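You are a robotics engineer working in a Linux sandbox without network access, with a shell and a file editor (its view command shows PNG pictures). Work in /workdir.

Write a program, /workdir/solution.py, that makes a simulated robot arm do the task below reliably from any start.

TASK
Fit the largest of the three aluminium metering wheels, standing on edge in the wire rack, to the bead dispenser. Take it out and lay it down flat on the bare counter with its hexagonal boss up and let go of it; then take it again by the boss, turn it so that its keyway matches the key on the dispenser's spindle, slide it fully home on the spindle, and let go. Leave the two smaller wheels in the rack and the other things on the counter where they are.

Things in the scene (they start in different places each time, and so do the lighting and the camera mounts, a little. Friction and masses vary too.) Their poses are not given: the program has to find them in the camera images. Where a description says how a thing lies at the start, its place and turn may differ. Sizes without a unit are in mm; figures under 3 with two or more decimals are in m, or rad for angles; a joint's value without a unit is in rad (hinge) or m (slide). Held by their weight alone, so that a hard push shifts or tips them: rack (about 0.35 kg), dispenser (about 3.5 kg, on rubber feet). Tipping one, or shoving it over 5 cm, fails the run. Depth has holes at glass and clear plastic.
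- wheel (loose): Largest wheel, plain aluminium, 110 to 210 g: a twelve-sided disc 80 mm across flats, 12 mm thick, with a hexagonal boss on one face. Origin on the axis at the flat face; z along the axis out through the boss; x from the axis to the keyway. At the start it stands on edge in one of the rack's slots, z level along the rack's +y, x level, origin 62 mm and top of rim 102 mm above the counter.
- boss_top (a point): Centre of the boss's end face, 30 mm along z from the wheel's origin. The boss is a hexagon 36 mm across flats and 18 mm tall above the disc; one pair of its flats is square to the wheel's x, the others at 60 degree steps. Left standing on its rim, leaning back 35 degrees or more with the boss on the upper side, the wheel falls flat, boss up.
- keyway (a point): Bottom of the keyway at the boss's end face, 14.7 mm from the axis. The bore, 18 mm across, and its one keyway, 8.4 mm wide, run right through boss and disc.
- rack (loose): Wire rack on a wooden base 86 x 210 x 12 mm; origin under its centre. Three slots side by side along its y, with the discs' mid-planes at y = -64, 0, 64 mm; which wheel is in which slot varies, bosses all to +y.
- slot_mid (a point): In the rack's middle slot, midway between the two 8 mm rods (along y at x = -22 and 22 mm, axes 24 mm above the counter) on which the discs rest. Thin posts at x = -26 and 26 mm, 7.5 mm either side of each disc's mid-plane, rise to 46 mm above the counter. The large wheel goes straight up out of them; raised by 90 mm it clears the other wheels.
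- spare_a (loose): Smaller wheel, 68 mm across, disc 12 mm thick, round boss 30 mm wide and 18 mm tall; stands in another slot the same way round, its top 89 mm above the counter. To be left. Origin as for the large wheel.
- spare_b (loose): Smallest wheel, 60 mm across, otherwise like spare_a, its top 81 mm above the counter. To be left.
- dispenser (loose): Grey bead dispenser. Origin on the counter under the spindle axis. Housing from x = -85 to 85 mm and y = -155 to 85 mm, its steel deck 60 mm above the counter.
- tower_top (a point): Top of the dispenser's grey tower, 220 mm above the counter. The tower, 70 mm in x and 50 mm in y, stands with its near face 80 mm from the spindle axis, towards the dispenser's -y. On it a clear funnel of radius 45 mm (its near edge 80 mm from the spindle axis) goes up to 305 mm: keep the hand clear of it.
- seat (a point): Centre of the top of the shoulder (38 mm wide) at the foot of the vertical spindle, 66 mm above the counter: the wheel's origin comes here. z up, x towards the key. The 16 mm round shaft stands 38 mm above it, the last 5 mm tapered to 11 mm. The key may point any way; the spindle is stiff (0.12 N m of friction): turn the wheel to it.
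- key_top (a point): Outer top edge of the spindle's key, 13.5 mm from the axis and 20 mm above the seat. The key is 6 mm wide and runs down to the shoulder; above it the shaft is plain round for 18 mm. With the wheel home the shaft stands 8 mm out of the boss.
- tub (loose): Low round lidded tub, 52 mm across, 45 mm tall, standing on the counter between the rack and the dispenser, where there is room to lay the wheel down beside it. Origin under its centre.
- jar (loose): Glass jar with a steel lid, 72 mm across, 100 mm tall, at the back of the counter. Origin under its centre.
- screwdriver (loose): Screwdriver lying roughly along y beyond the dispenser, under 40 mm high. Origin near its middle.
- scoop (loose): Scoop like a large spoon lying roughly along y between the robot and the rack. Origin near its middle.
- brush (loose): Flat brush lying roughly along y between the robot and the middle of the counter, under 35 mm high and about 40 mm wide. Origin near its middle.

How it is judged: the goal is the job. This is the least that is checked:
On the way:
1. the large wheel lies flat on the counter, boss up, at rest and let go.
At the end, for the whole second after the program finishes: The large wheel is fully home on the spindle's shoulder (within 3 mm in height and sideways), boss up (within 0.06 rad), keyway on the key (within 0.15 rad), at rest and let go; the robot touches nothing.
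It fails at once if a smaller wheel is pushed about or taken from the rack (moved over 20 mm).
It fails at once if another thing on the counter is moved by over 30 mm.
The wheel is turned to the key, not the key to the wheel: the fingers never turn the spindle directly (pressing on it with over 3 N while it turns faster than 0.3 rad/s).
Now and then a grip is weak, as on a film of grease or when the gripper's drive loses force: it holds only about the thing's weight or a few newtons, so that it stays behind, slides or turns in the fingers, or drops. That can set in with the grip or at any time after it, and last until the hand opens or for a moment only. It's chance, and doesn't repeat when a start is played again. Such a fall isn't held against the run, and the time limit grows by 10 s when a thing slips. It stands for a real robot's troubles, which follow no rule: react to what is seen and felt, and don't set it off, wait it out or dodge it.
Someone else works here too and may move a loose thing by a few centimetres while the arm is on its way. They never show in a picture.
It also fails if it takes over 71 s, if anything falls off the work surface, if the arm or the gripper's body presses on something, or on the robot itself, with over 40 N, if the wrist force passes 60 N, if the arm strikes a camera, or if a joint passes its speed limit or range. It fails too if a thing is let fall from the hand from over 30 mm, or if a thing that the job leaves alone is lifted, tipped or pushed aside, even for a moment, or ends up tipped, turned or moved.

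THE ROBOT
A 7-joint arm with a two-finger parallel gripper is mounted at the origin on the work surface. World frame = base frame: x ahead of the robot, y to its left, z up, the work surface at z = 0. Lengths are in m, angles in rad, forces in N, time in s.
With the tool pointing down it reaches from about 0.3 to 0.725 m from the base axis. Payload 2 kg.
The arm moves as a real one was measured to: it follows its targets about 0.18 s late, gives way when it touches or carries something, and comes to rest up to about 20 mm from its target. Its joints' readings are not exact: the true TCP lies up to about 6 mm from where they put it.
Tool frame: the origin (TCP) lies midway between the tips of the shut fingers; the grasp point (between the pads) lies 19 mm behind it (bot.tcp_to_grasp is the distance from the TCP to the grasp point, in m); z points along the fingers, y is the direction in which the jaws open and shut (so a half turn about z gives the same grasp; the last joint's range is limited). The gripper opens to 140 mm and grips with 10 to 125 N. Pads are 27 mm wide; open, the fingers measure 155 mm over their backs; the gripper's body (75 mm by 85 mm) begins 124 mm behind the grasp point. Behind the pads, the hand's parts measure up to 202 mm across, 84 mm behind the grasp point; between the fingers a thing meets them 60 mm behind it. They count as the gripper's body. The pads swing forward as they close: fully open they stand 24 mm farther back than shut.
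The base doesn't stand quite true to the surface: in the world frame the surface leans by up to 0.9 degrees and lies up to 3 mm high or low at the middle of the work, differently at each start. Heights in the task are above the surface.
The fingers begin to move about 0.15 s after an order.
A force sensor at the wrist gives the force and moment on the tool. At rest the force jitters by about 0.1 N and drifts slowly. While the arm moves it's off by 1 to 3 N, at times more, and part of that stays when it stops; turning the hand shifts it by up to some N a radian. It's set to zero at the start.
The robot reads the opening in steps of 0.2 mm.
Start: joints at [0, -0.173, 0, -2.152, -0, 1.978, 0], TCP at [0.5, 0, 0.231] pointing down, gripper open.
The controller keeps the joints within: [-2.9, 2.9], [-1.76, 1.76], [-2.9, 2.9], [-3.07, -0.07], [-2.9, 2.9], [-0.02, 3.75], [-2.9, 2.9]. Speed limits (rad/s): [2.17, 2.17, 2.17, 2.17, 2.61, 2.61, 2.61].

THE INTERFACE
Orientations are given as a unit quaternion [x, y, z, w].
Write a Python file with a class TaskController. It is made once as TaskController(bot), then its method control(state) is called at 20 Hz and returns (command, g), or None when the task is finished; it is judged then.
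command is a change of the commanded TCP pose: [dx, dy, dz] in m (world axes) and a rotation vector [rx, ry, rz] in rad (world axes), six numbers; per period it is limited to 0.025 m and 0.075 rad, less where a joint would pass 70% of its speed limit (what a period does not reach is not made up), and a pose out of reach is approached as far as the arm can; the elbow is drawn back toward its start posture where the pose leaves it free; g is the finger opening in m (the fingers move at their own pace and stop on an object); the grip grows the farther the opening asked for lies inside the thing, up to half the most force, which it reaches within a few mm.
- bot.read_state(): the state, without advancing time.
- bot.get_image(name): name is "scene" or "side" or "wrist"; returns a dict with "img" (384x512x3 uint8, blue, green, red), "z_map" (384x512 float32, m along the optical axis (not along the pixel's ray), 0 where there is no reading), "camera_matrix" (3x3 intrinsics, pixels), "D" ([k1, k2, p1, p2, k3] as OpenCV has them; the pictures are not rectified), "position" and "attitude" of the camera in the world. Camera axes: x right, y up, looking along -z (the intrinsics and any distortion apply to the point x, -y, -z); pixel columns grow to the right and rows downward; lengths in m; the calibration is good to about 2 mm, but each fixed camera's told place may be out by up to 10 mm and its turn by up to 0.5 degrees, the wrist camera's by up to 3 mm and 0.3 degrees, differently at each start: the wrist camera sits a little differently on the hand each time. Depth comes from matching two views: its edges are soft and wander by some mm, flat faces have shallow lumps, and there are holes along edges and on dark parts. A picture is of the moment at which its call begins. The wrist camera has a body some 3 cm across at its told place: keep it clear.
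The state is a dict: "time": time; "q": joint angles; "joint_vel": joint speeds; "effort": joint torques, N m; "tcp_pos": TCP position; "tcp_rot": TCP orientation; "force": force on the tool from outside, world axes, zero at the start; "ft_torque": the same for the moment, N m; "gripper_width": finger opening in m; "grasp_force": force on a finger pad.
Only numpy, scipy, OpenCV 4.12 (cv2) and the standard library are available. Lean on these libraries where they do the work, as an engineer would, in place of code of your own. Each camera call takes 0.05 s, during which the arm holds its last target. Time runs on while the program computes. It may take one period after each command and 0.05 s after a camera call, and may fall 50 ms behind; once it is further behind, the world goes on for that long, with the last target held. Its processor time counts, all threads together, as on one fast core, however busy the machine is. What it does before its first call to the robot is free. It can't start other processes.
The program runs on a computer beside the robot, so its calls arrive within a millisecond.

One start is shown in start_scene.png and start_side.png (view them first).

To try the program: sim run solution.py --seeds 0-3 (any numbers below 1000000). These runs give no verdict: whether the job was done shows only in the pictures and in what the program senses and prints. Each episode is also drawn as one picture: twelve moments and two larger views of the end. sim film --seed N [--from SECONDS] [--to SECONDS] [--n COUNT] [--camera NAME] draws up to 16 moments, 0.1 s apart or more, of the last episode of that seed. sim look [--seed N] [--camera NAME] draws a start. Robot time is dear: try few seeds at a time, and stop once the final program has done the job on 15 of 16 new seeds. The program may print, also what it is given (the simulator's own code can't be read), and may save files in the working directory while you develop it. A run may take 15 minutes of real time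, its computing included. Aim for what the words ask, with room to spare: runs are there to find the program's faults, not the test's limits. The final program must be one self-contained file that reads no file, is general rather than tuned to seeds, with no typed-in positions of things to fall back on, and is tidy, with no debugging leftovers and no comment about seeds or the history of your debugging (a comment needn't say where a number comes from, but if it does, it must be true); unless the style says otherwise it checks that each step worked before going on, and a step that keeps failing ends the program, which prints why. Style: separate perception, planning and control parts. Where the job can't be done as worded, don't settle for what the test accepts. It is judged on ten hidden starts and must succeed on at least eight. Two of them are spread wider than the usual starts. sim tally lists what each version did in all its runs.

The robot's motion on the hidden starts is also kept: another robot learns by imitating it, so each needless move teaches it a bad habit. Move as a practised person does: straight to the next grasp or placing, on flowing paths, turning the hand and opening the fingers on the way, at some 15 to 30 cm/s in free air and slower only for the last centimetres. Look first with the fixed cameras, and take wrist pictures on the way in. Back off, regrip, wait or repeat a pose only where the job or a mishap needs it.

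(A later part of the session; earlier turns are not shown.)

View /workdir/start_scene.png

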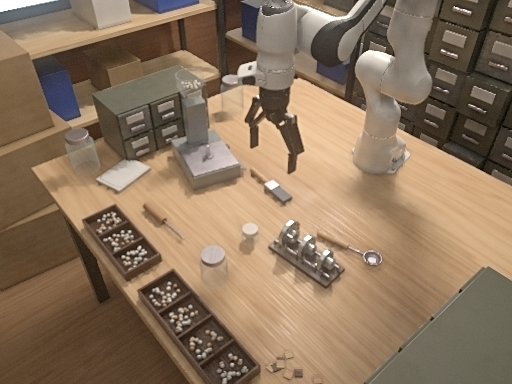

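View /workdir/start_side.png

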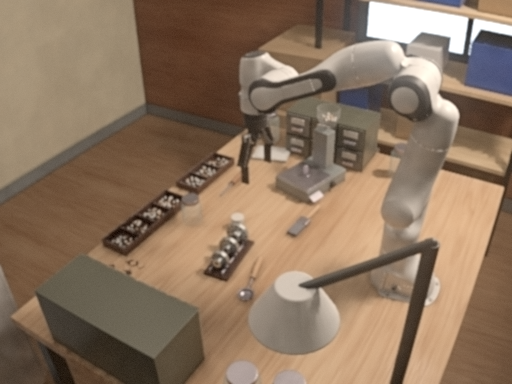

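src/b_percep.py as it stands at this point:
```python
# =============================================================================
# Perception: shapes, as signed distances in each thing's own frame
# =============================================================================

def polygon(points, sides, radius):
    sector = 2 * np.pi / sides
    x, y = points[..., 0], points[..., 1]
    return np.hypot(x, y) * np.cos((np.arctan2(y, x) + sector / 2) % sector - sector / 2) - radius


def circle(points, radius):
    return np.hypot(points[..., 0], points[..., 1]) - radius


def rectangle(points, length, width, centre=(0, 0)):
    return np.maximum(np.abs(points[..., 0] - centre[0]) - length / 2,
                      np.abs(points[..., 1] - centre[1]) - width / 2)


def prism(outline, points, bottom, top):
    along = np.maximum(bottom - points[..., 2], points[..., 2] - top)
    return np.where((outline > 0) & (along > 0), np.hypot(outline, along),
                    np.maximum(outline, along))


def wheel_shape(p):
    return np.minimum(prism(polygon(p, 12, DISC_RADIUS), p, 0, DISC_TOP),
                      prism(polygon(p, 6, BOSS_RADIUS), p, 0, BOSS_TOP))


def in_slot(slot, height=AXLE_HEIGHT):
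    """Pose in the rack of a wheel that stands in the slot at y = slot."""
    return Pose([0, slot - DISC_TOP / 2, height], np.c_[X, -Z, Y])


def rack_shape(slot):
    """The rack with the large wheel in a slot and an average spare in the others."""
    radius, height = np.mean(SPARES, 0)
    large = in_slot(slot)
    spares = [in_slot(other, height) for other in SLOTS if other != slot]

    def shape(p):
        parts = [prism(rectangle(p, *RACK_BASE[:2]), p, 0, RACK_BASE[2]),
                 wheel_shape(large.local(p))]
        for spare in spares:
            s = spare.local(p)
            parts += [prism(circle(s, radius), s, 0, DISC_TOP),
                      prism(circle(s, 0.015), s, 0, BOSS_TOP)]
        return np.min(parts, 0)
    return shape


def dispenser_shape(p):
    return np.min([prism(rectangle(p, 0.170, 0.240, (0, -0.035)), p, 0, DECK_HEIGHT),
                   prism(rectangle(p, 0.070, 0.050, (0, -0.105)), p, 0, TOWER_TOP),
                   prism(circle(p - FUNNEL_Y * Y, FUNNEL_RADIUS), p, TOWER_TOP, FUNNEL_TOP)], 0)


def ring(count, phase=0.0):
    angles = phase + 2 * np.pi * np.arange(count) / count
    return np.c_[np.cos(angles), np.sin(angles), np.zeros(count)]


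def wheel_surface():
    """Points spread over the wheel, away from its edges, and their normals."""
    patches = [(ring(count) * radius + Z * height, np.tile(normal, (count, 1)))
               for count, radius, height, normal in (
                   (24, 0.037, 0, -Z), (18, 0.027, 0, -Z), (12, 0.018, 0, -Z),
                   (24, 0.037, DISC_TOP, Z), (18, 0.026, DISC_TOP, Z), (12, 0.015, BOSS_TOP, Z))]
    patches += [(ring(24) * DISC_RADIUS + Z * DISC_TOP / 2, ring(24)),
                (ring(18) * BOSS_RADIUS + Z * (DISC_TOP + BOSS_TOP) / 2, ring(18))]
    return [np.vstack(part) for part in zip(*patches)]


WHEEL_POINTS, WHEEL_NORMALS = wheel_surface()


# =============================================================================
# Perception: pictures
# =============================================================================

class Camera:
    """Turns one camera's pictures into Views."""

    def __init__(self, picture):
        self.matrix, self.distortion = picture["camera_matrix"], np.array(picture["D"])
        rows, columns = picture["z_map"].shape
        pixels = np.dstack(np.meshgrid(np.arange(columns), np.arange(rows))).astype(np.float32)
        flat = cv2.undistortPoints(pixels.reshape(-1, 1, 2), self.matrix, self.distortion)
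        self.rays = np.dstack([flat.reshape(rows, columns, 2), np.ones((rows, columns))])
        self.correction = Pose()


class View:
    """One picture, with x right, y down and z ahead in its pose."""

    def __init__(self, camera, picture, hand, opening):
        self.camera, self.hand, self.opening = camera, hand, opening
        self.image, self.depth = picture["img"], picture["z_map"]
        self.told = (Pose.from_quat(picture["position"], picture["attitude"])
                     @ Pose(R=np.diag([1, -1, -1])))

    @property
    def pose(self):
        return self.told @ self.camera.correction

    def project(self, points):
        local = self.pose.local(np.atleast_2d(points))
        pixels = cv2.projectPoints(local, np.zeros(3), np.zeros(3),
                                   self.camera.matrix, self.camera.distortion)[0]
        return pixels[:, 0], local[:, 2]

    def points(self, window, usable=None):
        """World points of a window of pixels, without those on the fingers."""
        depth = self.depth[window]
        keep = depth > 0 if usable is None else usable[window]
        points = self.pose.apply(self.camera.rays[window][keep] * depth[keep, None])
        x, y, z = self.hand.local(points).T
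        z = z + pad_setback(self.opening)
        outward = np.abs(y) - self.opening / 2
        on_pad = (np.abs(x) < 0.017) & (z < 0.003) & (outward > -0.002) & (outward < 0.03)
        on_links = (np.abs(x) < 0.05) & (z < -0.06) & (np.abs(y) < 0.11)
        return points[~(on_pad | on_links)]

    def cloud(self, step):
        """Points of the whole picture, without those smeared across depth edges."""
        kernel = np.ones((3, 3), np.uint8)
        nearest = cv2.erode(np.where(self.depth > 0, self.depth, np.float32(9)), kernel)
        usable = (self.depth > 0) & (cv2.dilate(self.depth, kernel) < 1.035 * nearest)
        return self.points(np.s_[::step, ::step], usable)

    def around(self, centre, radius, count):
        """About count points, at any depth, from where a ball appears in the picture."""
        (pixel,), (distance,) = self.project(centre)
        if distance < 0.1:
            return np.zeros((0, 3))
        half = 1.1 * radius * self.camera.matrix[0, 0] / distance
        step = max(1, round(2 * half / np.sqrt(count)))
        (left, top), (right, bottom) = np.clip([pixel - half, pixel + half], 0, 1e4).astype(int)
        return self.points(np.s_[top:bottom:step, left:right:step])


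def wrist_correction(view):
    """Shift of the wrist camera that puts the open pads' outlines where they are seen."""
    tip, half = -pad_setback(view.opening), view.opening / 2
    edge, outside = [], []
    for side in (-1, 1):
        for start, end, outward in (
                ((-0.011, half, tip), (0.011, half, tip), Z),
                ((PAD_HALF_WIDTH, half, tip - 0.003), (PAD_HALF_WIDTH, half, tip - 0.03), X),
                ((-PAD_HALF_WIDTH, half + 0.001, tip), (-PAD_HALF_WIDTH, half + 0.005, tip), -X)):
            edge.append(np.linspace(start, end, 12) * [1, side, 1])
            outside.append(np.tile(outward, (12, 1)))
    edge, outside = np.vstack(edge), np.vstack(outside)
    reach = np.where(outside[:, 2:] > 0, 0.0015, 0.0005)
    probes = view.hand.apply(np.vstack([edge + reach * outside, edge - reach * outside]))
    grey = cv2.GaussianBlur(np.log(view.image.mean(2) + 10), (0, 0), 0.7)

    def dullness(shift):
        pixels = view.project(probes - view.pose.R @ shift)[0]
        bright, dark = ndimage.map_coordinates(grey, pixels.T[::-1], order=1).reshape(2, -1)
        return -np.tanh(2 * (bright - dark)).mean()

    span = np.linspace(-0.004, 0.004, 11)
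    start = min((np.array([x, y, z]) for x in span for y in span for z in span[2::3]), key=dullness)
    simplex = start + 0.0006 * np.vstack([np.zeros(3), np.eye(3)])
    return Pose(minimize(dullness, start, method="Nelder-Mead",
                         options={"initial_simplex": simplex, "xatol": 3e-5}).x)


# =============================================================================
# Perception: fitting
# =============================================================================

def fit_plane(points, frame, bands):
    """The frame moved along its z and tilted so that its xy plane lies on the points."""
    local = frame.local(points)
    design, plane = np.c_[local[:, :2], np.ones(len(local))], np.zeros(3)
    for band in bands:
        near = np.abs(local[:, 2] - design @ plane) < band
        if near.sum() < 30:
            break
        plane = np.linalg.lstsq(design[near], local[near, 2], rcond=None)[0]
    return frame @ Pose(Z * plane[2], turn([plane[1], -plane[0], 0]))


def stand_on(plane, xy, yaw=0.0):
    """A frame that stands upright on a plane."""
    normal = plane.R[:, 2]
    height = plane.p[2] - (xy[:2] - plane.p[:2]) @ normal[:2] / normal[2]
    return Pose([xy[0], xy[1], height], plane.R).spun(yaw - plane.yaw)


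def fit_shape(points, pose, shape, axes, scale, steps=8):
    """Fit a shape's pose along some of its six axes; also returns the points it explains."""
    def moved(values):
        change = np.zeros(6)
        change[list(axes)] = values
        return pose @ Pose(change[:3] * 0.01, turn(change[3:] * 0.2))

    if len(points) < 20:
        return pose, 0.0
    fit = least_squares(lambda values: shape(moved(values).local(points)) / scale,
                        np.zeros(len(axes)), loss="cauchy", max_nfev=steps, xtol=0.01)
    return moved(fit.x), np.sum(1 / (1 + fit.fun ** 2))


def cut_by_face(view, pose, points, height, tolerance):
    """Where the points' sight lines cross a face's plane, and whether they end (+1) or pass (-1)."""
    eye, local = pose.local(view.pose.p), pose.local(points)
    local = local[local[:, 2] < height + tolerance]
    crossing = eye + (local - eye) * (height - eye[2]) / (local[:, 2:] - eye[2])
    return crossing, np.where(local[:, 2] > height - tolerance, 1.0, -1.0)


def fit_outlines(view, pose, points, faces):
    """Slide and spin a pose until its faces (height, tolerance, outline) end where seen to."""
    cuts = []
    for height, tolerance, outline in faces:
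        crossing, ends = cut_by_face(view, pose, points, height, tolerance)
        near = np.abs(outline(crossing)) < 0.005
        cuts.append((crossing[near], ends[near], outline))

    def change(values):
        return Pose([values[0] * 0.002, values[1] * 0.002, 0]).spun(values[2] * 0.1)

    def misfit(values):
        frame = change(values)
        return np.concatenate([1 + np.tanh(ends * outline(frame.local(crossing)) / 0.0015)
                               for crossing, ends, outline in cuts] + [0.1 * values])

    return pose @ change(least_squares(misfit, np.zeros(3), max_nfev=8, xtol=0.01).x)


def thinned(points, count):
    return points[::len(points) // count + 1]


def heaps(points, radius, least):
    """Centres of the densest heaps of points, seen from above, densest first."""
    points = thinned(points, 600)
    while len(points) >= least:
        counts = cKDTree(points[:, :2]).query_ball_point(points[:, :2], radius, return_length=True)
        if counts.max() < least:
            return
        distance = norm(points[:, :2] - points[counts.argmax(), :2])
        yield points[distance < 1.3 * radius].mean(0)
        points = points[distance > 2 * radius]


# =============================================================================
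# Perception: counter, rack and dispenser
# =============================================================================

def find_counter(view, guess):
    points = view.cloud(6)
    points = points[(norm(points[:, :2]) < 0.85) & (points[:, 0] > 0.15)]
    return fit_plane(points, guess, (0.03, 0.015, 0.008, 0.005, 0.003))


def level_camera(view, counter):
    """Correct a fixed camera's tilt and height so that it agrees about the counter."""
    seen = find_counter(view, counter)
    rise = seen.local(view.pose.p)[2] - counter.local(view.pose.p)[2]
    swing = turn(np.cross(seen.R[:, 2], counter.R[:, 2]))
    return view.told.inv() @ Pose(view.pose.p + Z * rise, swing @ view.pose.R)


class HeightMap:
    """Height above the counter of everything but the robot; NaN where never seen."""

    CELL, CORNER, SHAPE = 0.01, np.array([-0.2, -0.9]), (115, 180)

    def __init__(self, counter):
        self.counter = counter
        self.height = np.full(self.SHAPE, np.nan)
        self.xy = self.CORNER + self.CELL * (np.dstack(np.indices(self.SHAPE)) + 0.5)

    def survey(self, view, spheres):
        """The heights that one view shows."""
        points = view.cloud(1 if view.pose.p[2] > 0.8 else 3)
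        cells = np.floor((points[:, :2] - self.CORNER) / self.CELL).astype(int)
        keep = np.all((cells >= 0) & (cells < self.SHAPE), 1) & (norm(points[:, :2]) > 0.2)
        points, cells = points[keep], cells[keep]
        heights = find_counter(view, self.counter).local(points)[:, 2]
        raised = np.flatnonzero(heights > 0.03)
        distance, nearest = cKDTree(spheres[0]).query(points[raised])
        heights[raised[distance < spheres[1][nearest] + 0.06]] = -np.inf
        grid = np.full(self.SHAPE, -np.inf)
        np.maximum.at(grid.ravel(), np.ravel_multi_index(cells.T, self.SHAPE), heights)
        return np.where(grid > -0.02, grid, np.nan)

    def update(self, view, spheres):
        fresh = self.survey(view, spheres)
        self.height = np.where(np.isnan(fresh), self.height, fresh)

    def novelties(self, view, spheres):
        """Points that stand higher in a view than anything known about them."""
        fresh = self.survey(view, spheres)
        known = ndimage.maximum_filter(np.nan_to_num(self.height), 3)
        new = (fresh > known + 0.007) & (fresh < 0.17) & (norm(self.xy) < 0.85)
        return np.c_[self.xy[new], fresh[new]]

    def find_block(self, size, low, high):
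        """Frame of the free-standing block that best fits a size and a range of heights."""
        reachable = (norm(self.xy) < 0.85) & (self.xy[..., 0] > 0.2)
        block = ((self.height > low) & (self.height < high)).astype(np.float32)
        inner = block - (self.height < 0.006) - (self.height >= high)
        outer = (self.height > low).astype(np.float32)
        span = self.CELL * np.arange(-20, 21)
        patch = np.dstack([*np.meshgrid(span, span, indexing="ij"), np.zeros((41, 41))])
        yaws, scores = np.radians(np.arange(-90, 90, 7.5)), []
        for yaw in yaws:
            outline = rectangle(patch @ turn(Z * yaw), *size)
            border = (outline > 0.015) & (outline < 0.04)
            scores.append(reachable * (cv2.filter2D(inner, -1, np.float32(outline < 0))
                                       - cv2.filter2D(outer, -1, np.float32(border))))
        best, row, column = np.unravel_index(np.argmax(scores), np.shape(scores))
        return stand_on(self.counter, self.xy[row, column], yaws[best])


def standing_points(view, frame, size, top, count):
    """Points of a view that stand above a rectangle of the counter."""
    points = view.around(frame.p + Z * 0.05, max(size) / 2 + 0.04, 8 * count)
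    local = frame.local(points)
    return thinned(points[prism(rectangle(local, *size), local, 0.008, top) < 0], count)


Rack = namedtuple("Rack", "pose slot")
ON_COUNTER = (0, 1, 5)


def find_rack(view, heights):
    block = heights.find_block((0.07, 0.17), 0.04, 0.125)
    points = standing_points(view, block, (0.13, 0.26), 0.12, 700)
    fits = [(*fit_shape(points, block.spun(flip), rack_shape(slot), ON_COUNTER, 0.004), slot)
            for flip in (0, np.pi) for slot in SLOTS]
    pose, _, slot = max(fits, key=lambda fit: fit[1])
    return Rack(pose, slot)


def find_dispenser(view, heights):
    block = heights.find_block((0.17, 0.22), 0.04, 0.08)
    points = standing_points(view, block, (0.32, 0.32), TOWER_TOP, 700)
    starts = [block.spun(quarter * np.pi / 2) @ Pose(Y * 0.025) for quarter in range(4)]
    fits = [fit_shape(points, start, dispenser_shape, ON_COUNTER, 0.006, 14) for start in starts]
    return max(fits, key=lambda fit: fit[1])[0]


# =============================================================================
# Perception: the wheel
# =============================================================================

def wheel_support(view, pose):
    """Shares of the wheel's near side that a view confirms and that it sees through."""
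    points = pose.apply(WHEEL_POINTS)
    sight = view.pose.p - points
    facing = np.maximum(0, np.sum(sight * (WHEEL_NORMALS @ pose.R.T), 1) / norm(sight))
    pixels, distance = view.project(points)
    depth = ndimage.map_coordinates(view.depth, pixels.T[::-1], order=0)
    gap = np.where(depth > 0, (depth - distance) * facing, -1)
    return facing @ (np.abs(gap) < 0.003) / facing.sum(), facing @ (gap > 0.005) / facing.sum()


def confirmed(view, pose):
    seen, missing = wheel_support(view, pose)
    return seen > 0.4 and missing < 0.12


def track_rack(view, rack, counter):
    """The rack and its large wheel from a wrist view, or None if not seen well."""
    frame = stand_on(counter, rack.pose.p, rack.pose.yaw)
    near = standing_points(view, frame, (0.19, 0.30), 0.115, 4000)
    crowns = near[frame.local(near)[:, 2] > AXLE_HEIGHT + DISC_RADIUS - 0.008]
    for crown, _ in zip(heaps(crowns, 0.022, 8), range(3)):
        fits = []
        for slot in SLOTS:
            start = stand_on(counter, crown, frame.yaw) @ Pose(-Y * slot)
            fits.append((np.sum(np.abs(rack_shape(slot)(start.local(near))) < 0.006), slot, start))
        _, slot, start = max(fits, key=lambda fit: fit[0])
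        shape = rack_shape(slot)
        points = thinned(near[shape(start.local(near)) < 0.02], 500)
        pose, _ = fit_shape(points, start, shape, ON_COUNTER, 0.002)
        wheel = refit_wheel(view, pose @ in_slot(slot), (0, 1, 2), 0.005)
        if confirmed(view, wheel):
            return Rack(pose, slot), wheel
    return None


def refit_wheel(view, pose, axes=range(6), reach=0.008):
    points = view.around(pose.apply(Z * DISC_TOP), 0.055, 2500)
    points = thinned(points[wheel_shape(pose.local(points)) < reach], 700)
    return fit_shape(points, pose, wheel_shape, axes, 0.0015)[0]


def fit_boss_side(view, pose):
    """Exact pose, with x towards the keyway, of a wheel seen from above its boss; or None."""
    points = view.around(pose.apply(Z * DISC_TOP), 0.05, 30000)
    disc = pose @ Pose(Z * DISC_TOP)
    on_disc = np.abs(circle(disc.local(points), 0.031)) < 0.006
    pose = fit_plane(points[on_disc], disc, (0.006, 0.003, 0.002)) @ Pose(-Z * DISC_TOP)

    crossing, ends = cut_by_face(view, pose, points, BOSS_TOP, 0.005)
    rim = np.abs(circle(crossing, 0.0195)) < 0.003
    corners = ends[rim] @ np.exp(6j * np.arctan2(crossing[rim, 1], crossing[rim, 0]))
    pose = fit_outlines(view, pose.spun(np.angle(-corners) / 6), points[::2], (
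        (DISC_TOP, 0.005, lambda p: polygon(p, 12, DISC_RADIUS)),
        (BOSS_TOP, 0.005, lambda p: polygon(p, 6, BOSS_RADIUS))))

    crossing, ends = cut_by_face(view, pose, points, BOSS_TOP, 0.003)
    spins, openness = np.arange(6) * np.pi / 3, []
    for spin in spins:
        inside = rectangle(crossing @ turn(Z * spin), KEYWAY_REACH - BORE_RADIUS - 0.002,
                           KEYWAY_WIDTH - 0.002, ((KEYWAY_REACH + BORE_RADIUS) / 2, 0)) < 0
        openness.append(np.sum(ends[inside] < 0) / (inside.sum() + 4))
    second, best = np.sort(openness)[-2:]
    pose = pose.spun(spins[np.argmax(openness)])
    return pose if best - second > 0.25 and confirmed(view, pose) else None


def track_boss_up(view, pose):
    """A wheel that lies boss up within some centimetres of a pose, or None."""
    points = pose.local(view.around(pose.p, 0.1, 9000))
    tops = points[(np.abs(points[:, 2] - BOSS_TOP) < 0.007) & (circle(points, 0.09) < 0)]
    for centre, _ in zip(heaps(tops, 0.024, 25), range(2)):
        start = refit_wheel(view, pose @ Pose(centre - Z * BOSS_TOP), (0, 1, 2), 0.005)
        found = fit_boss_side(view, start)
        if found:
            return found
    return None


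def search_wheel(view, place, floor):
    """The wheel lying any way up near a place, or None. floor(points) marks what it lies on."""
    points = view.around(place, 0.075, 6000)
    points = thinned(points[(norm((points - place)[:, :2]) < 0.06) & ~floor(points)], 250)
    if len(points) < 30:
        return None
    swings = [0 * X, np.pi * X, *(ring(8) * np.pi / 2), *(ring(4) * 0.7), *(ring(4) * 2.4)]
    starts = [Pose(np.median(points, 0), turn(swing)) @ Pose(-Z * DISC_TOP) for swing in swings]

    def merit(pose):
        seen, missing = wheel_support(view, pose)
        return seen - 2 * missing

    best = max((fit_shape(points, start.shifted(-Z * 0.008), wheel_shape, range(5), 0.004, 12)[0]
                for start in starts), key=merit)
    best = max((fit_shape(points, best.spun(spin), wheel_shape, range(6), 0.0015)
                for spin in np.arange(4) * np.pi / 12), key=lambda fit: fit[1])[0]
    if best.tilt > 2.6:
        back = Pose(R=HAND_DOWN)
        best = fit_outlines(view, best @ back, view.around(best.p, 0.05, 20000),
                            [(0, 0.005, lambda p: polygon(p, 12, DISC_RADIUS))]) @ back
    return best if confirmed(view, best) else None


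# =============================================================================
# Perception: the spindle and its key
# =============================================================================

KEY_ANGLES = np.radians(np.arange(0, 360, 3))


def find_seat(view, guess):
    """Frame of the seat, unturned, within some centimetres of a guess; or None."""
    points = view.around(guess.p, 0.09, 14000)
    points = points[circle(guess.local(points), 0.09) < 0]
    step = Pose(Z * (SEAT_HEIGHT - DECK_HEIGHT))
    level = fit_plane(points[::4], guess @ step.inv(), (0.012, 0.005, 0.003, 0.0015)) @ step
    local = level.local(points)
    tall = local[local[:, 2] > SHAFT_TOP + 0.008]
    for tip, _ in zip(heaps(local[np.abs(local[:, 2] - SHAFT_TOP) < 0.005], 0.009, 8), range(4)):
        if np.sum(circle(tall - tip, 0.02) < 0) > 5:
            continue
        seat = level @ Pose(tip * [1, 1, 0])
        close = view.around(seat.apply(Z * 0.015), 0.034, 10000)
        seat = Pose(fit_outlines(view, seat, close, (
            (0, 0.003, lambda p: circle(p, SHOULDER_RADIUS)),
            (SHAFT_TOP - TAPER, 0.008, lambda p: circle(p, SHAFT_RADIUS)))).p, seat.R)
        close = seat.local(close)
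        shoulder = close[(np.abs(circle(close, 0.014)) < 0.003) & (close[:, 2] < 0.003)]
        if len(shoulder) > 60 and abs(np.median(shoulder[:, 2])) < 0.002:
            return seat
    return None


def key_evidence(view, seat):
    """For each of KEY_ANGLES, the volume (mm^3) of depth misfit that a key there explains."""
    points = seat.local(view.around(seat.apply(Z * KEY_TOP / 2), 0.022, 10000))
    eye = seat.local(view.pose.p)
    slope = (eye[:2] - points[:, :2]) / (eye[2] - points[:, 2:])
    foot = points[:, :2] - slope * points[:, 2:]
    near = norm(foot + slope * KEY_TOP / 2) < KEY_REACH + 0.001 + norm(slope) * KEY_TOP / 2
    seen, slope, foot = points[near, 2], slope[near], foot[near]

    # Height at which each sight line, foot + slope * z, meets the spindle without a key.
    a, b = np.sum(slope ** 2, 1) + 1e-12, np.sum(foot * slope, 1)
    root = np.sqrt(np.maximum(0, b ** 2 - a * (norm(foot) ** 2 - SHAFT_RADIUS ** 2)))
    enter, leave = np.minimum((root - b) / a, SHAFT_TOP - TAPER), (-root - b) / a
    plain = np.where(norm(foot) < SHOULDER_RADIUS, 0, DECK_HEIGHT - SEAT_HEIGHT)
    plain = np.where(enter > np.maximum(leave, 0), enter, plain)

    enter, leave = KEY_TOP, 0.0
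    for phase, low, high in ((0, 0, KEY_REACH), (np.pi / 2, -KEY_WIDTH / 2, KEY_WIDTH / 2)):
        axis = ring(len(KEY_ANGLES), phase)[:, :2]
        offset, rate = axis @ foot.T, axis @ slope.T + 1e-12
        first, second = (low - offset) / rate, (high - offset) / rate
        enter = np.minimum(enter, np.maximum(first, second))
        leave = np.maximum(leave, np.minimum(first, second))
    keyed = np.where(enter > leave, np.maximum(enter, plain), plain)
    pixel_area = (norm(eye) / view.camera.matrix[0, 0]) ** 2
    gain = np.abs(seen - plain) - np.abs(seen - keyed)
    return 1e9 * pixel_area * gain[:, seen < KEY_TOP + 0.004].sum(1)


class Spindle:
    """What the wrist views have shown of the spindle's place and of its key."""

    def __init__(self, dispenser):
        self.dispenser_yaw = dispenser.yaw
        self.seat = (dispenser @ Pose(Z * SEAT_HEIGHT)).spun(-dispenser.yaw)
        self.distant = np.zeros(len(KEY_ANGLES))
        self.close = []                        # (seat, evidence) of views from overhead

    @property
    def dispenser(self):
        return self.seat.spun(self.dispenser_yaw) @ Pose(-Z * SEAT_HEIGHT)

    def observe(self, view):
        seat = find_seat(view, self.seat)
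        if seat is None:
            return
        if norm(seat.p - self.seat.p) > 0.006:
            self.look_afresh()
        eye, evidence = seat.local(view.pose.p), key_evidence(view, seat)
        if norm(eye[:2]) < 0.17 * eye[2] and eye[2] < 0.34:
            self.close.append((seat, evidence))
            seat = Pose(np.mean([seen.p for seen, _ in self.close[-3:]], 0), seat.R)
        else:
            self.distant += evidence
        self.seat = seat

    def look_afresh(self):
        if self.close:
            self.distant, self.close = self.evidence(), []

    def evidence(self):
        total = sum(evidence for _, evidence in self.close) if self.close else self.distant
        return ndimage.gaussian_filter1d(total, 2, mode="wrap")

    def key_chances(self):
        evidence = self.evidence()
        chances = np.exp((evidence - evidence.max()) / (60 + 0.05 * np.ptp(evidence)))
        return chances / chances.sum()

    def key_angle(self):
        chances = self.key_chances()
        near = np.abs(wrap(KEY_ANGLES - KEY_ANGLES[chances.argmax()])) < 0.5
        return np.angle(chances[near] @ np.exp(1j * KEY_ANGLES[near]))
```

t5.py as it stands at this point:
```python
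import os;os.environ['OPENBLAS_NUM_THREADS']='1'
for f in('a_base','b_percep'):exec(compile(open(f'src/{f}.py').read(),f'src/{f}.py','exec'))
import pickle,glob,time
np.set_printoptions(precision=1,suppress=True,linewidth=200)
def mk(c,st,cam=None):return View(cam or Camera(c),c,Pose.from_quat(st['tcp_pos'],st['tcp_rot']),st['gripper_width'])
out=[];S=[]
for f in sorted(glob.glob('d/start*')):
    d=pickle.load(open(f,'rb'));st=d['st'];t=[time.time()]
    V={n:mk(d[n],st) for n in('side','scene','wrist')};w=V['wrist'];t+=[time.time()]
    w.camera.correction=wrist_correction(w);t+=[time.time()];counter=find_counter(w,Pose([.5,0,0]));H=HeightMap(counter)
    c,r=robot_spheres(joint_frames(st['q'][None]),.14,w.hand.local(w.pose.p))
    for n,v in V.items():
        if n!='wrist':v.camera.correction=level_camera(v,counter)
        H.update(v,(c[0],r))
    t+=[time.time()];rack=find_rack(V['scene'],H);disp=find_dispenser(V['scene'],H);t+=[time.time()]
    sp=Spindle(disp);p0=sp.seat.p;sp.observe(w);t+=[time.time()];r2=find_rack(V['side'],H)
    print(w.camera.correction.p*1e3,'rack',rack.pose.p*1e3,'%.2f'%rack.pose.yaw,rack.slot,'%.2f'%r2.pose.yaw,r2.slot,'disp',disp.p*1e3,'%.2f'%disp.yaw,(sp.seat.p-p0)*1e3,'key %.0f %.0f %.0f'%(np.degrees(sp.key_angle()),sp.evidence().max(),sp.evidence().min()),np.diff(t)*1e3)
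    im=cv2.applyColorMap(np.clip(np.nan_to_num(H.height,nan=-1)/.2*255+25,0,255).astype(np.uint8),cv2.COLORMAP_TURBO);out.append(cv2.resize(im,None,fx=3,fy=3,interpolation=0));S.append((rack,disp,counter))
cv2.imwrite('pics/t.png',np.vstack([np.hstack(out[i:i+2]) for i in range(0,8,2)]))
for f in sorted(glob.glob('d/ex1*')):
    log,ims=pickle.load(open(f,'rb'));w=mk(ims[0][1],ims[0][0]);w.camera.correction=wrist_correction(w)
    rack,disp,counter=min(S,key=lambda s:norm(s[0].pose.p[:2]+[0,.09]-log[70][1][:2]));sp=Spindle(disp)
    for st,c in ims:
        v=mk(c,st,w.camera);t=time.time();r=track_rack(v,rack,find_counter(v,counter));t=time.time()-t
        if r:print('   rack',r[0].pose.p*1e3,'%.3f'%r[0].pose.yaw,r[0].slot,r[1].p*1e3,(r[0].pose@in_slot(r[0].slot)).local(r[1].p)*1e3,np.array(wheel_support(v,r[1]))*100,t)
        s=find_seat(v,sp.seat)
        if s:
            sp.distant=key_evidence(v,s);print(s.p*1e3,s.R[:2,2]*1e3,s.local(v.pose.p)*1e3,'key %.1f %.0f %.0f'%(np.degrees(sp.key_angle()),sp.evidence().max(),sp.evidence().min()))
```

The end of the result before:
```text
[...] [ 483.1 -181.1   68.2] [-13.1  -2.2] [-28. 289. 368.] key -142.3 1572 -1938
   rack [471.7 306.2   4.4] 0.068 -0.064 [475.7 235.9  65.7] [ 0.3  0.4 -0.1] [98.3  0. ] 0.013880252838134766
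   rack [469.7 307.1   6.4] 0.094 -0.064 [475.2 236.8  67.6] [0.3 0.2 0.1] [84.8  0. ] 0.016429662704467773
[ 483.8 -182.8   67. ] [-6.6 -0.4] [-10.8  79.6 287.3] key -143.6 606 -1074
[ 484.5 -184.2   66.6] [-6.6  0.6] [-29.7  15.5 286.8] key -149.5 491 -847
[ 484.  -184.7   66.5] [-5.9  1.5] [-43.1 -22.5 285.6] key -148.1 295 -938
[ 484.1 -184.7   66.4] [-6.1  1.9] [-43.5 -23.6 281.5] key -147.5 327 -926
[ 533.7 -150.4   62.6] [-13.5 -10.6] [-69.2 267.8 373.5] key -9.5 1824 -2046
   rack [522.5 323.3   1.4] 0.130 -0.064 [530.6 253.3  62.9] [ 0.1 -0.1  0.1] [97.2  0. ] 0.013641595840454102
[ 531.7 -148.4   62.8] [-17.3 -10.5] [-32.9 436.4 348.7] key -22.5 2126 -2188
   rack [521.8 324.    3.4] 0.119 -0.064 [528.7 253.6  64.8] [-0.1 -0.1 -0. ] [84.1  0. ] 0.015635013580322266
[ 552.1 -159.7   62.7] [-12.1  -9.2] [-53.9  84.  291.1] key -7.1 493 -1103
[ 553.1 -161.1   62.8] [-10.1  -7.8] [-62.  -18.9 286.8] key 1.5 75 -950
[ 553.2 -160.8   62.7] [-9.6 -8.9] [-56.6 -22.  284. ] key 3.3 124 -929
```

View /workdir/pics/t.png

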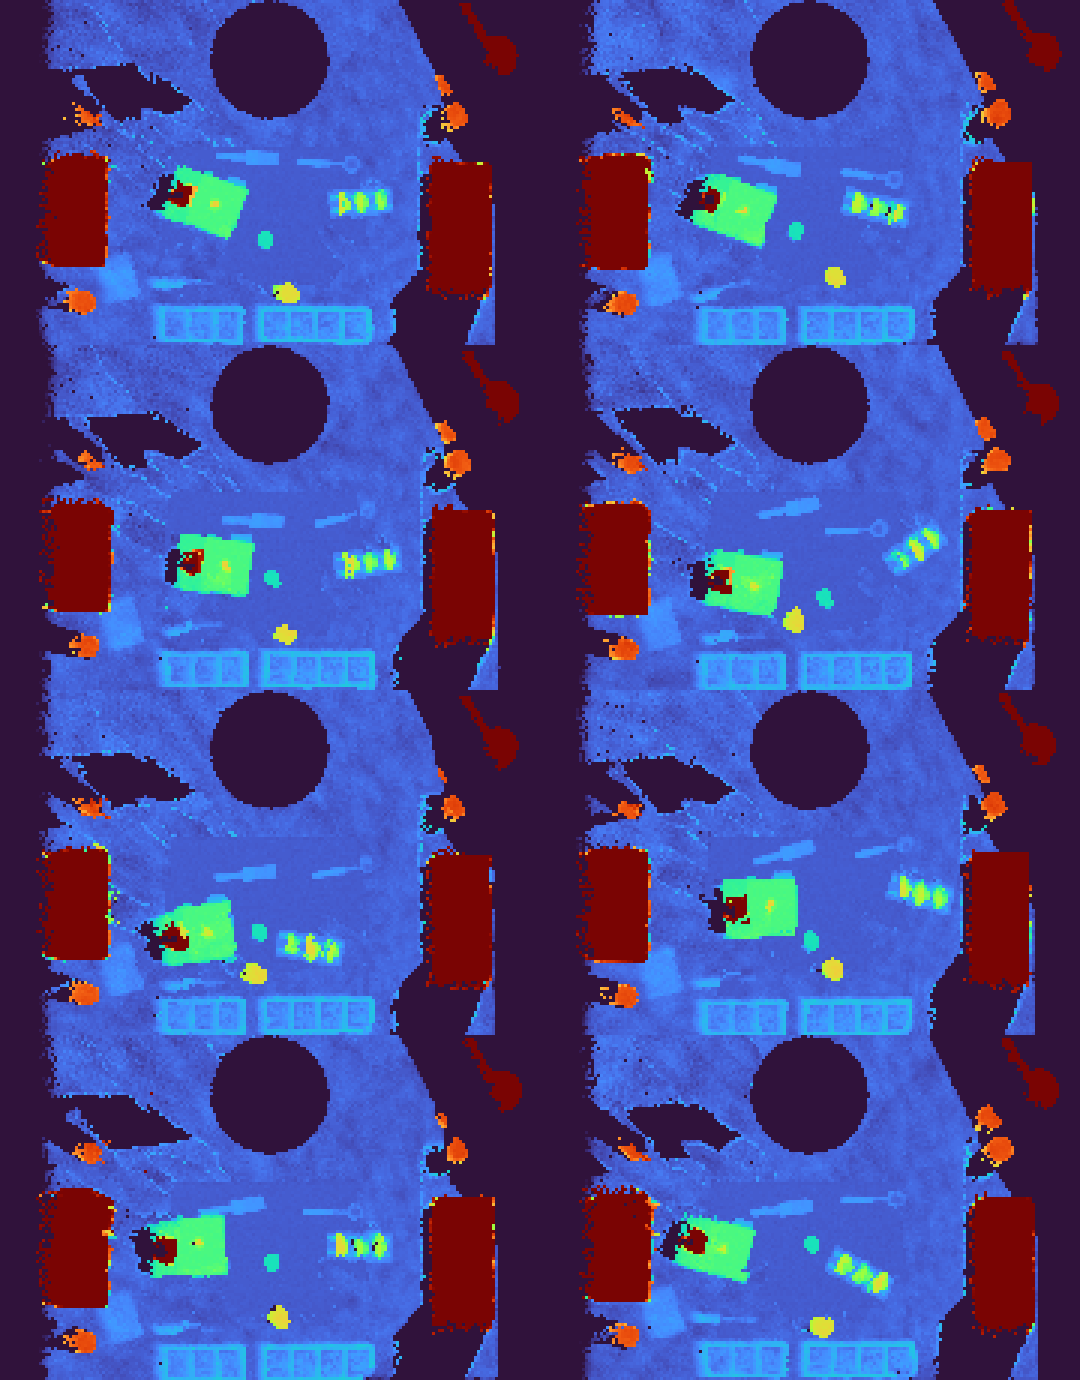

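```bash
cd /workdir; cat > ed.py <<'E'
def sub(f,*pairs):
    s=open(f).read()
    for a,b in zip(pairs[::2],pairs[1::2]):
        assert s.count(a)==1,(s.count(a),a)
        s=s.replace(a,b)
    open(f,'w').write(s)
def between(f,a,b,new):
    s=open(f).read();i=s.index(a);j=s.index(b,i+1);open(f,'w').write(s[:i]+new+s[j:])
E
python3 - <<'E'
from ed import *
f='src/b_percep.py'
sub(f,'def find_block(self, size, low, high):','def find_block(self, size, low, high, allowed=True):',
'reachable = (norm(self.xy) < 0.85) & (self.xy[..., 0] > 0.2)','reachable = (norm(self.xy) < 0.85) & (self.xy[..., 0] > 0.2) & allowed',
'tall = local[local[:, 2] > SHAFT_TOP + 0.008]','tall = local[np.abs(local[:, 2] - SHAFT_TOP - 0.018) < 0.01]',
'circle(tall - tip, 0.02) < 0) > 5','circle(tall - tip, 0.02) < 0) > 25')
between(f,'def find_rack','# ======','''def find_dispenser(views, heights):
    block = heights.find_block((0.17, 0.22), 0.04, 0.08)
    points = np.vstack([standing_points(view, block, (0.32, 0.32), TOWER_TOP, 400) for view in views])
    starts = [block.spun(quarter * np.pi / 2) @ Pose(Y * 0.02) for quarter in range(4)]
    fits = [fit_shape(points, start, dispenser_shape, ON_COUNTER, 0.012, 14) for start in starts]
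    return fit_shape(points, max(fits, key=lambda fit: fit[1])[0],
                     dispenser_shape, ON_COUNTER, 0.005, 14)[0]


def find_rack(view, heights, dispenser):
    elsewhere = norm(heights.xy - dispenser.apply(-Y * 0.035)[:2]) > 0.2
    block = heights.find_block((0.07, 0.17), 0.04, 0.125, elsewhere)
    points = standing_points(view, block, (0.13, 0.26), 0.12, 700)
    fits = [(*fit_shape(points, block.spun(flip), rack_shape(slot), ON_COUNTER, 0.004), slot)
            for flip in (0, np.pi) for slot in SLOTS]
    pose, _, slot = max(fits, key=lambda fit: fit[1])
    return Rack(pose, slot)


''')
sub(f,'''    fit = least_squares(lambda values: shape(moved(values).local(points)) / scale,
                        np.zeros(len(axes)), loss="cauchy", max_nfev=steps, xtol=0.01)
    return moved(fit.x), np.sum(1 / (1 + fit.fun ** 2))''','''    fit = least_squares(misfit, np.zeros(len(axes)), max_nfev=steps, xtol=0.01)
    return moved(fit.x), np.sum(np.exp(-fit.fun ** 2))''','''    if len(points) < 20:
        return pose, 0.0''','''    def misfit(values):
        distance = shape(moved(values).local(points)) / scale
        return np.r_[np.sign(distance) * np.sqrt(np.log1p(distance ** 2)), 0.3 * values]

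    if len(points) < 20:
        return pose, 0.0''')
sub('t5.py',"rack=find_rack(V['scene'],H);disp=find_dispenser(V['scene'],H)","disp=find_dispenser([V['scene'],V['side']],H);rack=find_rack(V['scene'],H,disp)","V['side'],H)\n","V['side'],H,disp)\n")
E
python3 t5.py | head -8
cat > src/c_plan.py <<'E'
# =============================================================================
# Planning
# =============================================================================

RIM_OPENING, BOSS_OPENING, RELEASE_OPENING = 0.102, 0.060, 0.048
RACK_LIFT = 0.095           # straight rise out of the rack
MAX_HAND_TILT = np.radians(61)
CORNER_HEIGHT = 0.0015      # of a pad's lowest corner over the wheel's flat face
BOSS_GRIP_HEIGHT = 0.015    # of the TCP over the wheel's flat face
WRIST_RANGE = 2.72          # usable turn of the last joint, either way

RimGrasp = namedtuple("RimGrasp", "hand upright elevation")
LayDown = namedtuple("LayDown", "spot heading lean")


def pack(poses):
    return np.array([pose.p for pose in poses]), np.array([pose.R for pose in poses])


def solve_postures(q, p, R, steps):
    """Move n postures to n poses much as the robot's controller would; also gives the misses."""
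    for _ in range(steps):
        frames = joint_frames(q)
        tool, J = frames[:, -1], jacobian(frames)
        error = np.c_[p - tool[:, :3, 3], turn_between(tool[:, :3, :3], R)]
        pull = 0.06 * (HOME - q)[..., None]
        Jt = J.transpose(0, 2, 1)
        step = pull + Jt @ np.linalg.solve(J @ Jt + 1e-4 * np.eye(6), error[..., None] - J @ pull)
        q = q + step[..., 0] / np.maximum(1, np.abs(step).max(1) / 0.45)
    frames = joint_frames(q)
    tool = frames[:, -1]
    return q, frames, norm(p - tool[:, :3, 3]) + 0.1 * norm(turn_between(tool[:, :3, :3], R))


def strain(q, miss):
    """Cost of postures near a joint's limit, a straight elbow or wrist, or out of reach."""
    margin = np.minimum(q - JOINT_LOW, JOINT_HIGH - q).min(1)
    margin = np.min([margin, -0.75 - q[:, 3], 3.1 - q[:, 5]], 0)
    return 8 * np.maximum(0, 1 - margin / 0.35) ** 2 + 100 * (miss > 0.015)


def crowding(clearance, wanted):
    """Cost of passing closer to something than wanted."""
    return 6 * np.maximum(0, 1 - clearance / wanted) ** 2


def hand_yaw(hand):
    """Turn of the hand about the vertical, counted as the last joint can make it."""
    bearing = np.arctan2(hand.p[1], hand.p[0])
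    return bearing + wrap(np.arctan2(hand.R[0, 1], -hand.R[1, 1]) - bearing)


def rim_grasp(flat, elevation, flip):
    """Grasp on two flats of the rim, in the wheel's frame.

    The hand comes from over the given flat, raised by the elevation towards the
    boss. The pads keep clear of the flat face, so that it can be laid on the counter.
    """
    upright = Pose(R=turn(Z * flat * np.pi / 6) @ np.c_[X, Z, -Y])
    sin, cos = np.sin(abs(elevation)), np.cos(elevation)
    depth = DISC_TOP - CORNER_HEIGHT
    corner = np.array([0, CORNER_HEIGHT, -min(0.009, depth * (cos / sin - sin / cos) / 3)])
    tcp = (corner + PAD_HALF_WIDTH * np.array([0, cos, -sin])
           - pad_setback(2 * DISC_RADIUS) * np.array([0, sin, cos]))
    if elevation < 0:
        tcp[1] = DISC_TOP + 0.004 - tcp[1]
    hand = Pose(tcp, turn(-X * elevation) @ turn(Z * flip * np.pi / 2) @ HAND_DOWN)
    return RimGrasp(upright @ hand, upright, elevation)


def boss_grasp(flat):
    return Pose(Z * BOSS_GRIP_HEIGHT, turn(Z * (np.pi / 2 + flat * np.pi / 3)) @ HAND_DOWN)


class Planner:
    """Chooses grasps and placings that the arm can reach clear of everything seen."""

    def __init__(self, heights, spindle, camera):
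        self.heights, self.spindle, self.camera = heights, spindle, camera
        self.refresh()

    def refresh(self):
        """Take in the height map. The tower is left to its model, which has the clear funnel."""
        heights = self.heights
        tower = norm(heights.xy - self.spindle.dispenser.apply(Y * FUNNEL_Y)[:2]) < 0.095
        self.tops = np.where(tower, DECK_HEIGHT, np.nan_to_num(heights.height))
        layers = [np.c_[heights.xy[self.tops > drop + 0.01], self.tops[self.tops > drop + 0.01] - drop]
                  for drop in np.arange(0, 0.2, 0.02)]
        self.obstacles = cKDTree(np.vstack(layers), balanced_tree=False)
        taken = ~(heights.height < 0.008)
        taken &= ndimage.uniform_filter(taken.astype(float), 3) > 0.25
        self.bare_radius = heights.CELL * (ndimage.distance_transform_edt(~taken) - 0.5)

    def clearance(self, frames, opening):
        centres, radii = robot_spheres(frames, opening, self.camera)
        distance = self.obstacles.query(centres, eps=0.05, distance_upper_bound=0.13)[0]
        distance = np.minimum(distance, dispenser_shape(self.spindle.dispenser.local(centres)))
        return distance - radii, self.heights.counter.local(centres)[..., 2] - radii, radii

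    def tower_clearance(self, hands):
        frames = np.tile(np.eye(4), (len(hands), 7, 1, 1))
        frames[:, -1, :3, 3], frames[:, -1, :3, :3] = pack(hands)
        centres, radii = robot_spheres(frames, 2 * BOSS_RADIUS, self.camera)
        distance = dispenser_shape(self.spindle.dispenser.local(centres)) - radii
        return distance[:, radii > 0.02].min(1)

    def highest_between(self, start, end, radius):
        """World height of the tallest thing near the line between two points."""
        line = np.linspace(start[:2], end[:2], 8)
        near = norm(self.heights.xy[:, :, None] - line).min(2) < radius
        return self.tops[near].max(initial=0) + stand_on(self.heights.counter, end).p[2]

    def choose_rim_grasp(self, wheel, q):
        """The reachable rim grasp that leans best over the boss, or None."""
        grasps = [rim_grasp(flat, np.radians(degrees), flip) for flat in range(12)
                  if abs(wheel.spun(flat * np.pi / 6).R[2, 0]) < 0.28
                  for degrees in (45, 40, 35, 30, 25, 20, 12, -30, -45) for flip in (-1, 1)]
        grasps = [g for g in grasps if np.pi - (wheel @ g.hand).tilt < MAX_HAND_TILT]
        if not grasps:
            return None
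        p, R = pack([wheel @ grasp.hand for grasp in grasps])
        elevation = np.degrees([grasp.elevation for grasp in grasps])
        cost = np.interp(elevation, (-45, -30, 12, 30, 40, 45), (6, 6.5, 3.5, 0.7, 0.1, 0))
        q = np.tile(q, (len(grasps), 1))
        for rise, steps in ((RACK_LIFT, 12), (0, 3)):
            reached, frames, miss = solve_postures(q, p + Z * rise, R, steps)
            things, _, radii = self.clearance(frames, RIM_OPENING)
            cost += (strain(reached, miss) + 0.25 * np.abs(reached - q).max(1)
                     + crowding(things[:, radii > 0.022].min(1), 0.03))
            if wheel.p[2] < AXLE_HEIGHT - 0.012:
                cost += 0.3 * crowding(things.min(1), 0.015)
            q = reached
        return grasps[cost.argmin()] if cost.min() < 25 else None

    def laid_pose(self, grasp, plan):
        """Pose of the wheel when it meets the counter."""
        ground = stand_on(self.heights.counter, plan.spot, plan.heading)
        leaning = Pose(Z * DISC_RADIUS * np.cos(plan.lean), turn(X * plan.lean))
        return ground @ leaning @ grasp.upright.inv()

    def bare_spots(self, start, count):
        """Roomy places on the counter, on the way to the spindle, with their costs."""
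        xy, room = self.heights.xy.reshape(-1, 2), self.bare_radius.ravel()
        cost = (3 * (norm(xy - start[:2]) + norm(xy - self.spindle.seat.p[:2]))
                + 40 * np.maximum(0, 0.09 - room))
        cost[(room < 0.06) | (norm(xy) < 0.36) | (norm(xy) > 0.68) | (xy[:, 0] < 0.2)] = np.inf
        for _ in range(count):
            best = cost.argmin()
            if np.isinf(cost[best]):
                return
            yield xy[best], cost[best]
            cost[norm(xy - xy[best]) < 0.04] = np.inf

    def choose_lay_down(self, grasp, hand, q):
        """Where and how to put the held wheel down, or None.

        Flat if the arm can; else leaning so far back that it settles boss up; else,
        when it is held from its back, on its edge to be taken again.
        """
        steepest = min(np.pi / 2, grasp.elevation + MAX_HAND_TILT)
        leans = [lean for lean in steepest - np.radians([0, 10, 20]) if lean > np.radians(48)]
        lifted = hand.shifted(Z * RACK_LIFT)
        heading = (hand @ grasp.hand.inv() @ grasp.upright).yaw
        q = solve_postures(q[None], lifted.p, lifted.R, 3)[0]
        spots = list(self.bare_spots(hand.p, 8))
        best, best_cost = None, 25
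        for rank, lean in enumerate(leans or [0.0]):
            if not spots or best_cost < 3.5 + 2.5 * rank:
                break
            plans, cost = zip(*[(LayDown(spot, heading + swing, lean), cost - spots[0][1])
                                for spot, cost in spots for swing in np.radians(range(-140, 141, 20))])
            hands = [self.laid_pose(grasp, plan) @ grasp.hand for plan in plans]
            cost = np.array(cost) + 2.5 * rank + self.carry_cost(q, lifted, hands)
            if cost.min() < best_cost:
                best, best_cost = plans[cost.argmin()], cost.min()
        return best

    def carry_cost(self, q, start, hands):
        """Cost of swinging over to above each of the hand poses and coming down to it."""
        p, R = pack(hands)
        above, swing = p + Z * 0.08, turn_between(start.R, R)
        path = [(start.p + share * (above - start.p),
                 Rotation.from_rotvec(share * swing).as_matrix() @ start.R)
                for share in (0.25, 0.5, 0.75, 1)] + [(p, R)]
        q, travel, worst = np.repeat(q, len(hands), 0), 0, 0
        for step, (p, R) in enumerate(path):
            reached, frames, miss = solve_postures(q, p, R, 3)
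            cost = strain(reached, miss)
            if step > 1:
                things, counter, radii = self.clearance(frames, RIM_OPENING)
                cost += crowding(things.min(1), 0.04) + crowding(counter[:, radii > 0.022].min(1), 0.03)
            travel, worst, q = travel + np.abs(reached - q).max(1), np.maximum(worst, cost), reached
        return worst + 0.5 * travel + 0.5 * norm(swing)

    def seated_pose(self, key_angle):
        return self.spindle.seat.spun(key_angle)

    def lookout(self, final_yaw):
        """Hand pose beside the spindle from which the camera looks down on it past the wheel."""
        least = self.spindle.dispenser_yaw + 0.05
        frame = self.spindle.seat.spun(np.clip(final_yaw, least, least + 1.9))
        return frame @ Pose([0.058, self.camera[1], SHAFT_TOP + BOSS_GRIP_HEIGHT + 0.02], HAND_DOWN)

    def fitting_cost(self, hands):
        """Cost of ending on the spindle in each hand pose; 5 or more means it can't be done."""
        seat = self.spindle.seat.p
        wrist = np.abs([hand_yaw(hand) - np.arctan2(seat[1], seat[0]) for hand in hands])
        return (np.interp(wrist, (2.2, WRIST_RANGE - 0.1, WRIST_RANGE + 0.1), (0, 1, 9))
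                + np.interp(self.tower_clearance(hands), (0.002, 0.008, 0.025), (9, 0.5, 0)))

    def choose_boss_grasp(self, wheel, hand):
        """The grasp from which the wheel most likely goes on the key with the least turning."""
        chances = self.spindle.key_chances().reshape(-1, 5).sum(1)
        finals = [self.seated_pose(angle) @ boss_grasp(0) for angle in KEY_ANGLES[2::5]]
        final_yaw = np.array([hand_yaw(final) for final in finals])
        look_yaw = np.array([hand_yaw(self.lookout(yaw)) for yaw in final_yaw])
        final_cost = 1.5 * self.fitting_cost(finals) + 1.5 * np.abs(final_yaw - look_yaw)
        holds = [wheel @ boss_grasp(flat) for flat in range(6)]
        costs = crowding(self.tower_clearance(holds), 0.02) * 3
        for flat, hold in enumerate(holds):
            yaw = hand_yaw(hold)
            onward = final_cost + np.maximum(0.7, np.abs(look_yaw - yaw))
            costs[flat] += (max(0.5, abs(yaw - hand_yaw(hand)))
                            + np.roll(chances, flat * len(chances) // 6) @ onward
                            + 50 * (abs(yaw - np.arctan2(hold.p[1], hold.p[0])) > WRIST_RANGE - 0.1))
        return boss_grasp(costs.argmin())


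E
cat > t6.py <<'E'
import os;os.environ['OPENBLAS_NUM_THREADS']='1'
for f in('a_base','b_percep','c_plan'):exec(compile(open(f'src/{f}.py').read(),f'src/{f}.py','exec'))
import pickle,glob,time
np.set_printoptions(precision=2,suppress=True,linewidth=200)
def mk(c,st,cam=None):return View(cam or Camera(c),c,Pose.from_quat(st['tcp_pos'],st['tcp_rot']),st['gripper_width'])
for f in sorted(glob.glob('d/start*')):
    d=pickle.load(open(f,'rb'));st=d['st']
    V={n:mk(d[n],st) for n in('side','scene','wrist')};w=V['wrist']
    w.camera.correction=wrist_correction(w);counter=find_counter(w,Pose([.5,0,0]));H=HeightMap(counter);cam=w.hand.local(w.pose.p)
    c,r=robot_spheres(joint_frames(st['q'][None]),.14,cam)
    for n,v in V.items():
        if n!='wrist':v.camera.correction=level_camera(v,counter)
        H.update(v,(c[0],r))
    disp=find_dispenser([V['scene'],V['side']],H);rack=find_rack(V['scene'],H,disp);sp=Spindle(disp);sp.observe(w)
    t=[time.time()];P=Planner(H,sp,cam);W=rack.pose@in_slot(rack.slot);t+=[time.time()];g=P.choose_rim_grasp(W,st['q']);t+=[time.time()]
    h=W@g.hand;q=solve_postures(st['q'][None],h.p,h.R,14)[0];pl=P.choose_lay_down(g,h,q[0]);t+=[time.time()]
    h2=P.laid_pose(g,pl)@g.hand;q2,F,_=solve_postures(q,h2.p,h2.R,14);P.choose_boss_grasp(P.laid_pose(g,pl),h2);t+=[time.time()]
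    print(W.p,'yaw %.2f el %.0f hy %.1f'%(rack.pose.yaw,np.degrees(g.elevation),hand_yaw(h)),q[0],'|',pl.spot,np.degrees(pl[1:]),q2[0],'clr %.3f'%P.clearance(F,.1)[0].min(),P.carry_cost(q,h.shifted(Z*.095),[h2]),(np.diff(t)*1e3).round())
print(P.tower_clearance([sp.dispenser.spun(a)@Pose(Z*.081,HAND_DOWN) for a in np.radians(range(-180,180,15))])*1e3)
E
python3 t6.py
```

```text
[-1.3 -1.5  1.2] rack [473.2 300.8   2.7] 0.09 -0.064 0.11 -0.064 disp [ 493.7 -187.1    1.7] -0.32 [-9.9  5.   0.1] key -141 1182 -1225 [ 59.3  32.8  91.4 186.7   7.8]
[-0.5  0.2  2.2] rack [492.2 220.6  -6.2] -0.19 0.064 -0.21 0.064 disp [ 510.6 -216.7   -5.6] -0.35 [-5.8 -2.4  0.4] key 145 302 -1482 [ 58.4  29.3  72.5 182.1   8. ]
[-1.1 -1.8  0. ] rack [522.6 331.7   1.1] 0.11 -0.064 0.16 -0.064 disp [ 542.7 -142.    -3.6] -0.08 [-6.4 -7.9  0.1] key -17 97 -1160 [ 45.6  30.1  75.2 181.2   7.2]
[ 1.5 -1.1  0.8] rack [479.8 350.7  -1.8] 0.63 0.0 0.63 0.0 disp [ 602.5 -186.7   -0. ] -0.14 [0. 0. 0.] key -0 0 0 [ 44.2  29.3  65.7 185.3   2.5]
[-0.2  1.1 -1.4] rack [659.8 138.    0.9] -0.15 0.0 -0.19 0.0 disp [ 612.1 -209.3    2.7] 0.14 [0. 0. 0.] key -0 0 0 [ 44.   31.4  64.1 179.9   5. ]
[-1.3  2.4  0.5] rack [480.9 369.3   0.7] -0.25 -0.064 2.94 0.064 disp [ 531.4 -132.9   -4.3] 0.06 [-15.3   2.1   0.2] key -24 113 -1087 [ 40.9  30.2  68.1 184.7   7.7]
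[-1.5 -0.5  2.8] rack [506.4 299.3   1.5] -0.00 -0.064 -0.00 -0.064 disp [ 507.2 -233.     1.8] 0.09 [-13.3  -3.8   0.3] key -120 745 -1622 [ 43.4  29.4  65.4 189.4   6.4]
[-0.  -0.6  1.8] rack [595.3 174.1   2.9] -0.47 0.064 -0.50 0.064 disp [ 523.8 -278.7   -3.5] -0.20 [0. 0. 0.] key -0 0 0 [ 41.7  30.   70.  185.4   0.9]
[0.48 0.23 0.06] yaw 0.09 el 45 hy 1.7 [ 0.59  0.63  0.26 -1.67 -0.7   1.63 -0.52] | [0.52 0.09] [25.38 90.  ] [-0.44  0.64  0.32 -1.83  0.48  1.93 -2.45] clr 0.036 [1.89] [ 6. 10. 38.  6.]
[0.5  0.28 0.06] yaw -0.19 el 40 hy 1.4 [ 0.63  0.87  0.19 -1.23 -0.52  1.47 -0.46] | [0.6  0.11] [-31.07  90.  ] [-0.95  0.63  0.89 -2.27  1.26  2.77 -2.47] clr 0.026 [3.02] [ 6.  9. 35.  6.]
[0.53 0.26 0.06] yaw 0.11 el 40 hy 1.7 [ 0.59  0.71  0.23 -1.5  -0.67  1.67 -0.63] | [0.52 0.12] [46.55 90.  ] [-0.43  0.94  0.47 -1.41  0.19  1.6  -2.47] clr 0.020 [3.4] [ 6.  9. 37.  6.]
[0.48 0.35 0.06] yaw 0.63 el 30 hy 2.2 [ 0.55  0.47  0.37 -1.89 -0.76  2.03 -0.85] | [0.64 0.21] [-23.71  90.  ] [-1.11  1.26  1.12 -2.22  0.1   3.04 -1.74] clr 0.019 [4.] [ 6.  9. 39.  6.]
[0.66 0.13 0.06] yaw -0.15 el 30 hy 1.4 [ 0.37  0.86  0.09 -1.18 -0.51  1.7  -0.83] | [0.52 0.17] [-8.34 90.  ] [-0.66  0.56  0.53 -2.25  1.14  2.27 -2.6 ] clr 0.024 [3.44] [ 6.  9. 40.  6.]
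[0.46 0.3  0.06] yaw -0.25 el 35 hy 1.3 [ 0.59  0.74  0.25 -1.39 -0.45  1.56 -0.38] | [0.54 0.13] [-134.09   90.  ] [ 0.64  0.42  0.   -2.3  -1.44  2.19  2.64] clr 0.028 [3.82] [ 6. 11. 38.  6.]
[0.51 0.23 0.06] yaw -0.00 el 45 hy 1.6 [ 0.6   0.75  0.21 -1.47 -0.65  1.55 -0.55] | [0.49 0.11] [19.85 90.  ] [-0.41  0.5   0.26 -2.06  0.62  2.02 -2.49] clr 0.033 [2.07] [ 6.  9. 36.  6.]
[0.62 0.23 0.07] yaw -0.47 el 20 hy 1.1 [ 0.37  0.82  0.15 -1.19 -0.31  1.73 -0.53] | [ 0.61 -0.05] [13.33 71.  ] [-0.71  0.98  0.44 -1.31  0.36  1.69 -2.31] clr 0.032 [1.73] [ 5.  9. 66.  6.]
[ 12.    14.28  20.64  28.42  32.    32.    31.21  22.1   17.01  15.56  17.01  14.28  12.    14.28  20.64  11.12  -2.72 -10.38  -8.86   1.15  16.2   28.42  20.64  14.28]
```

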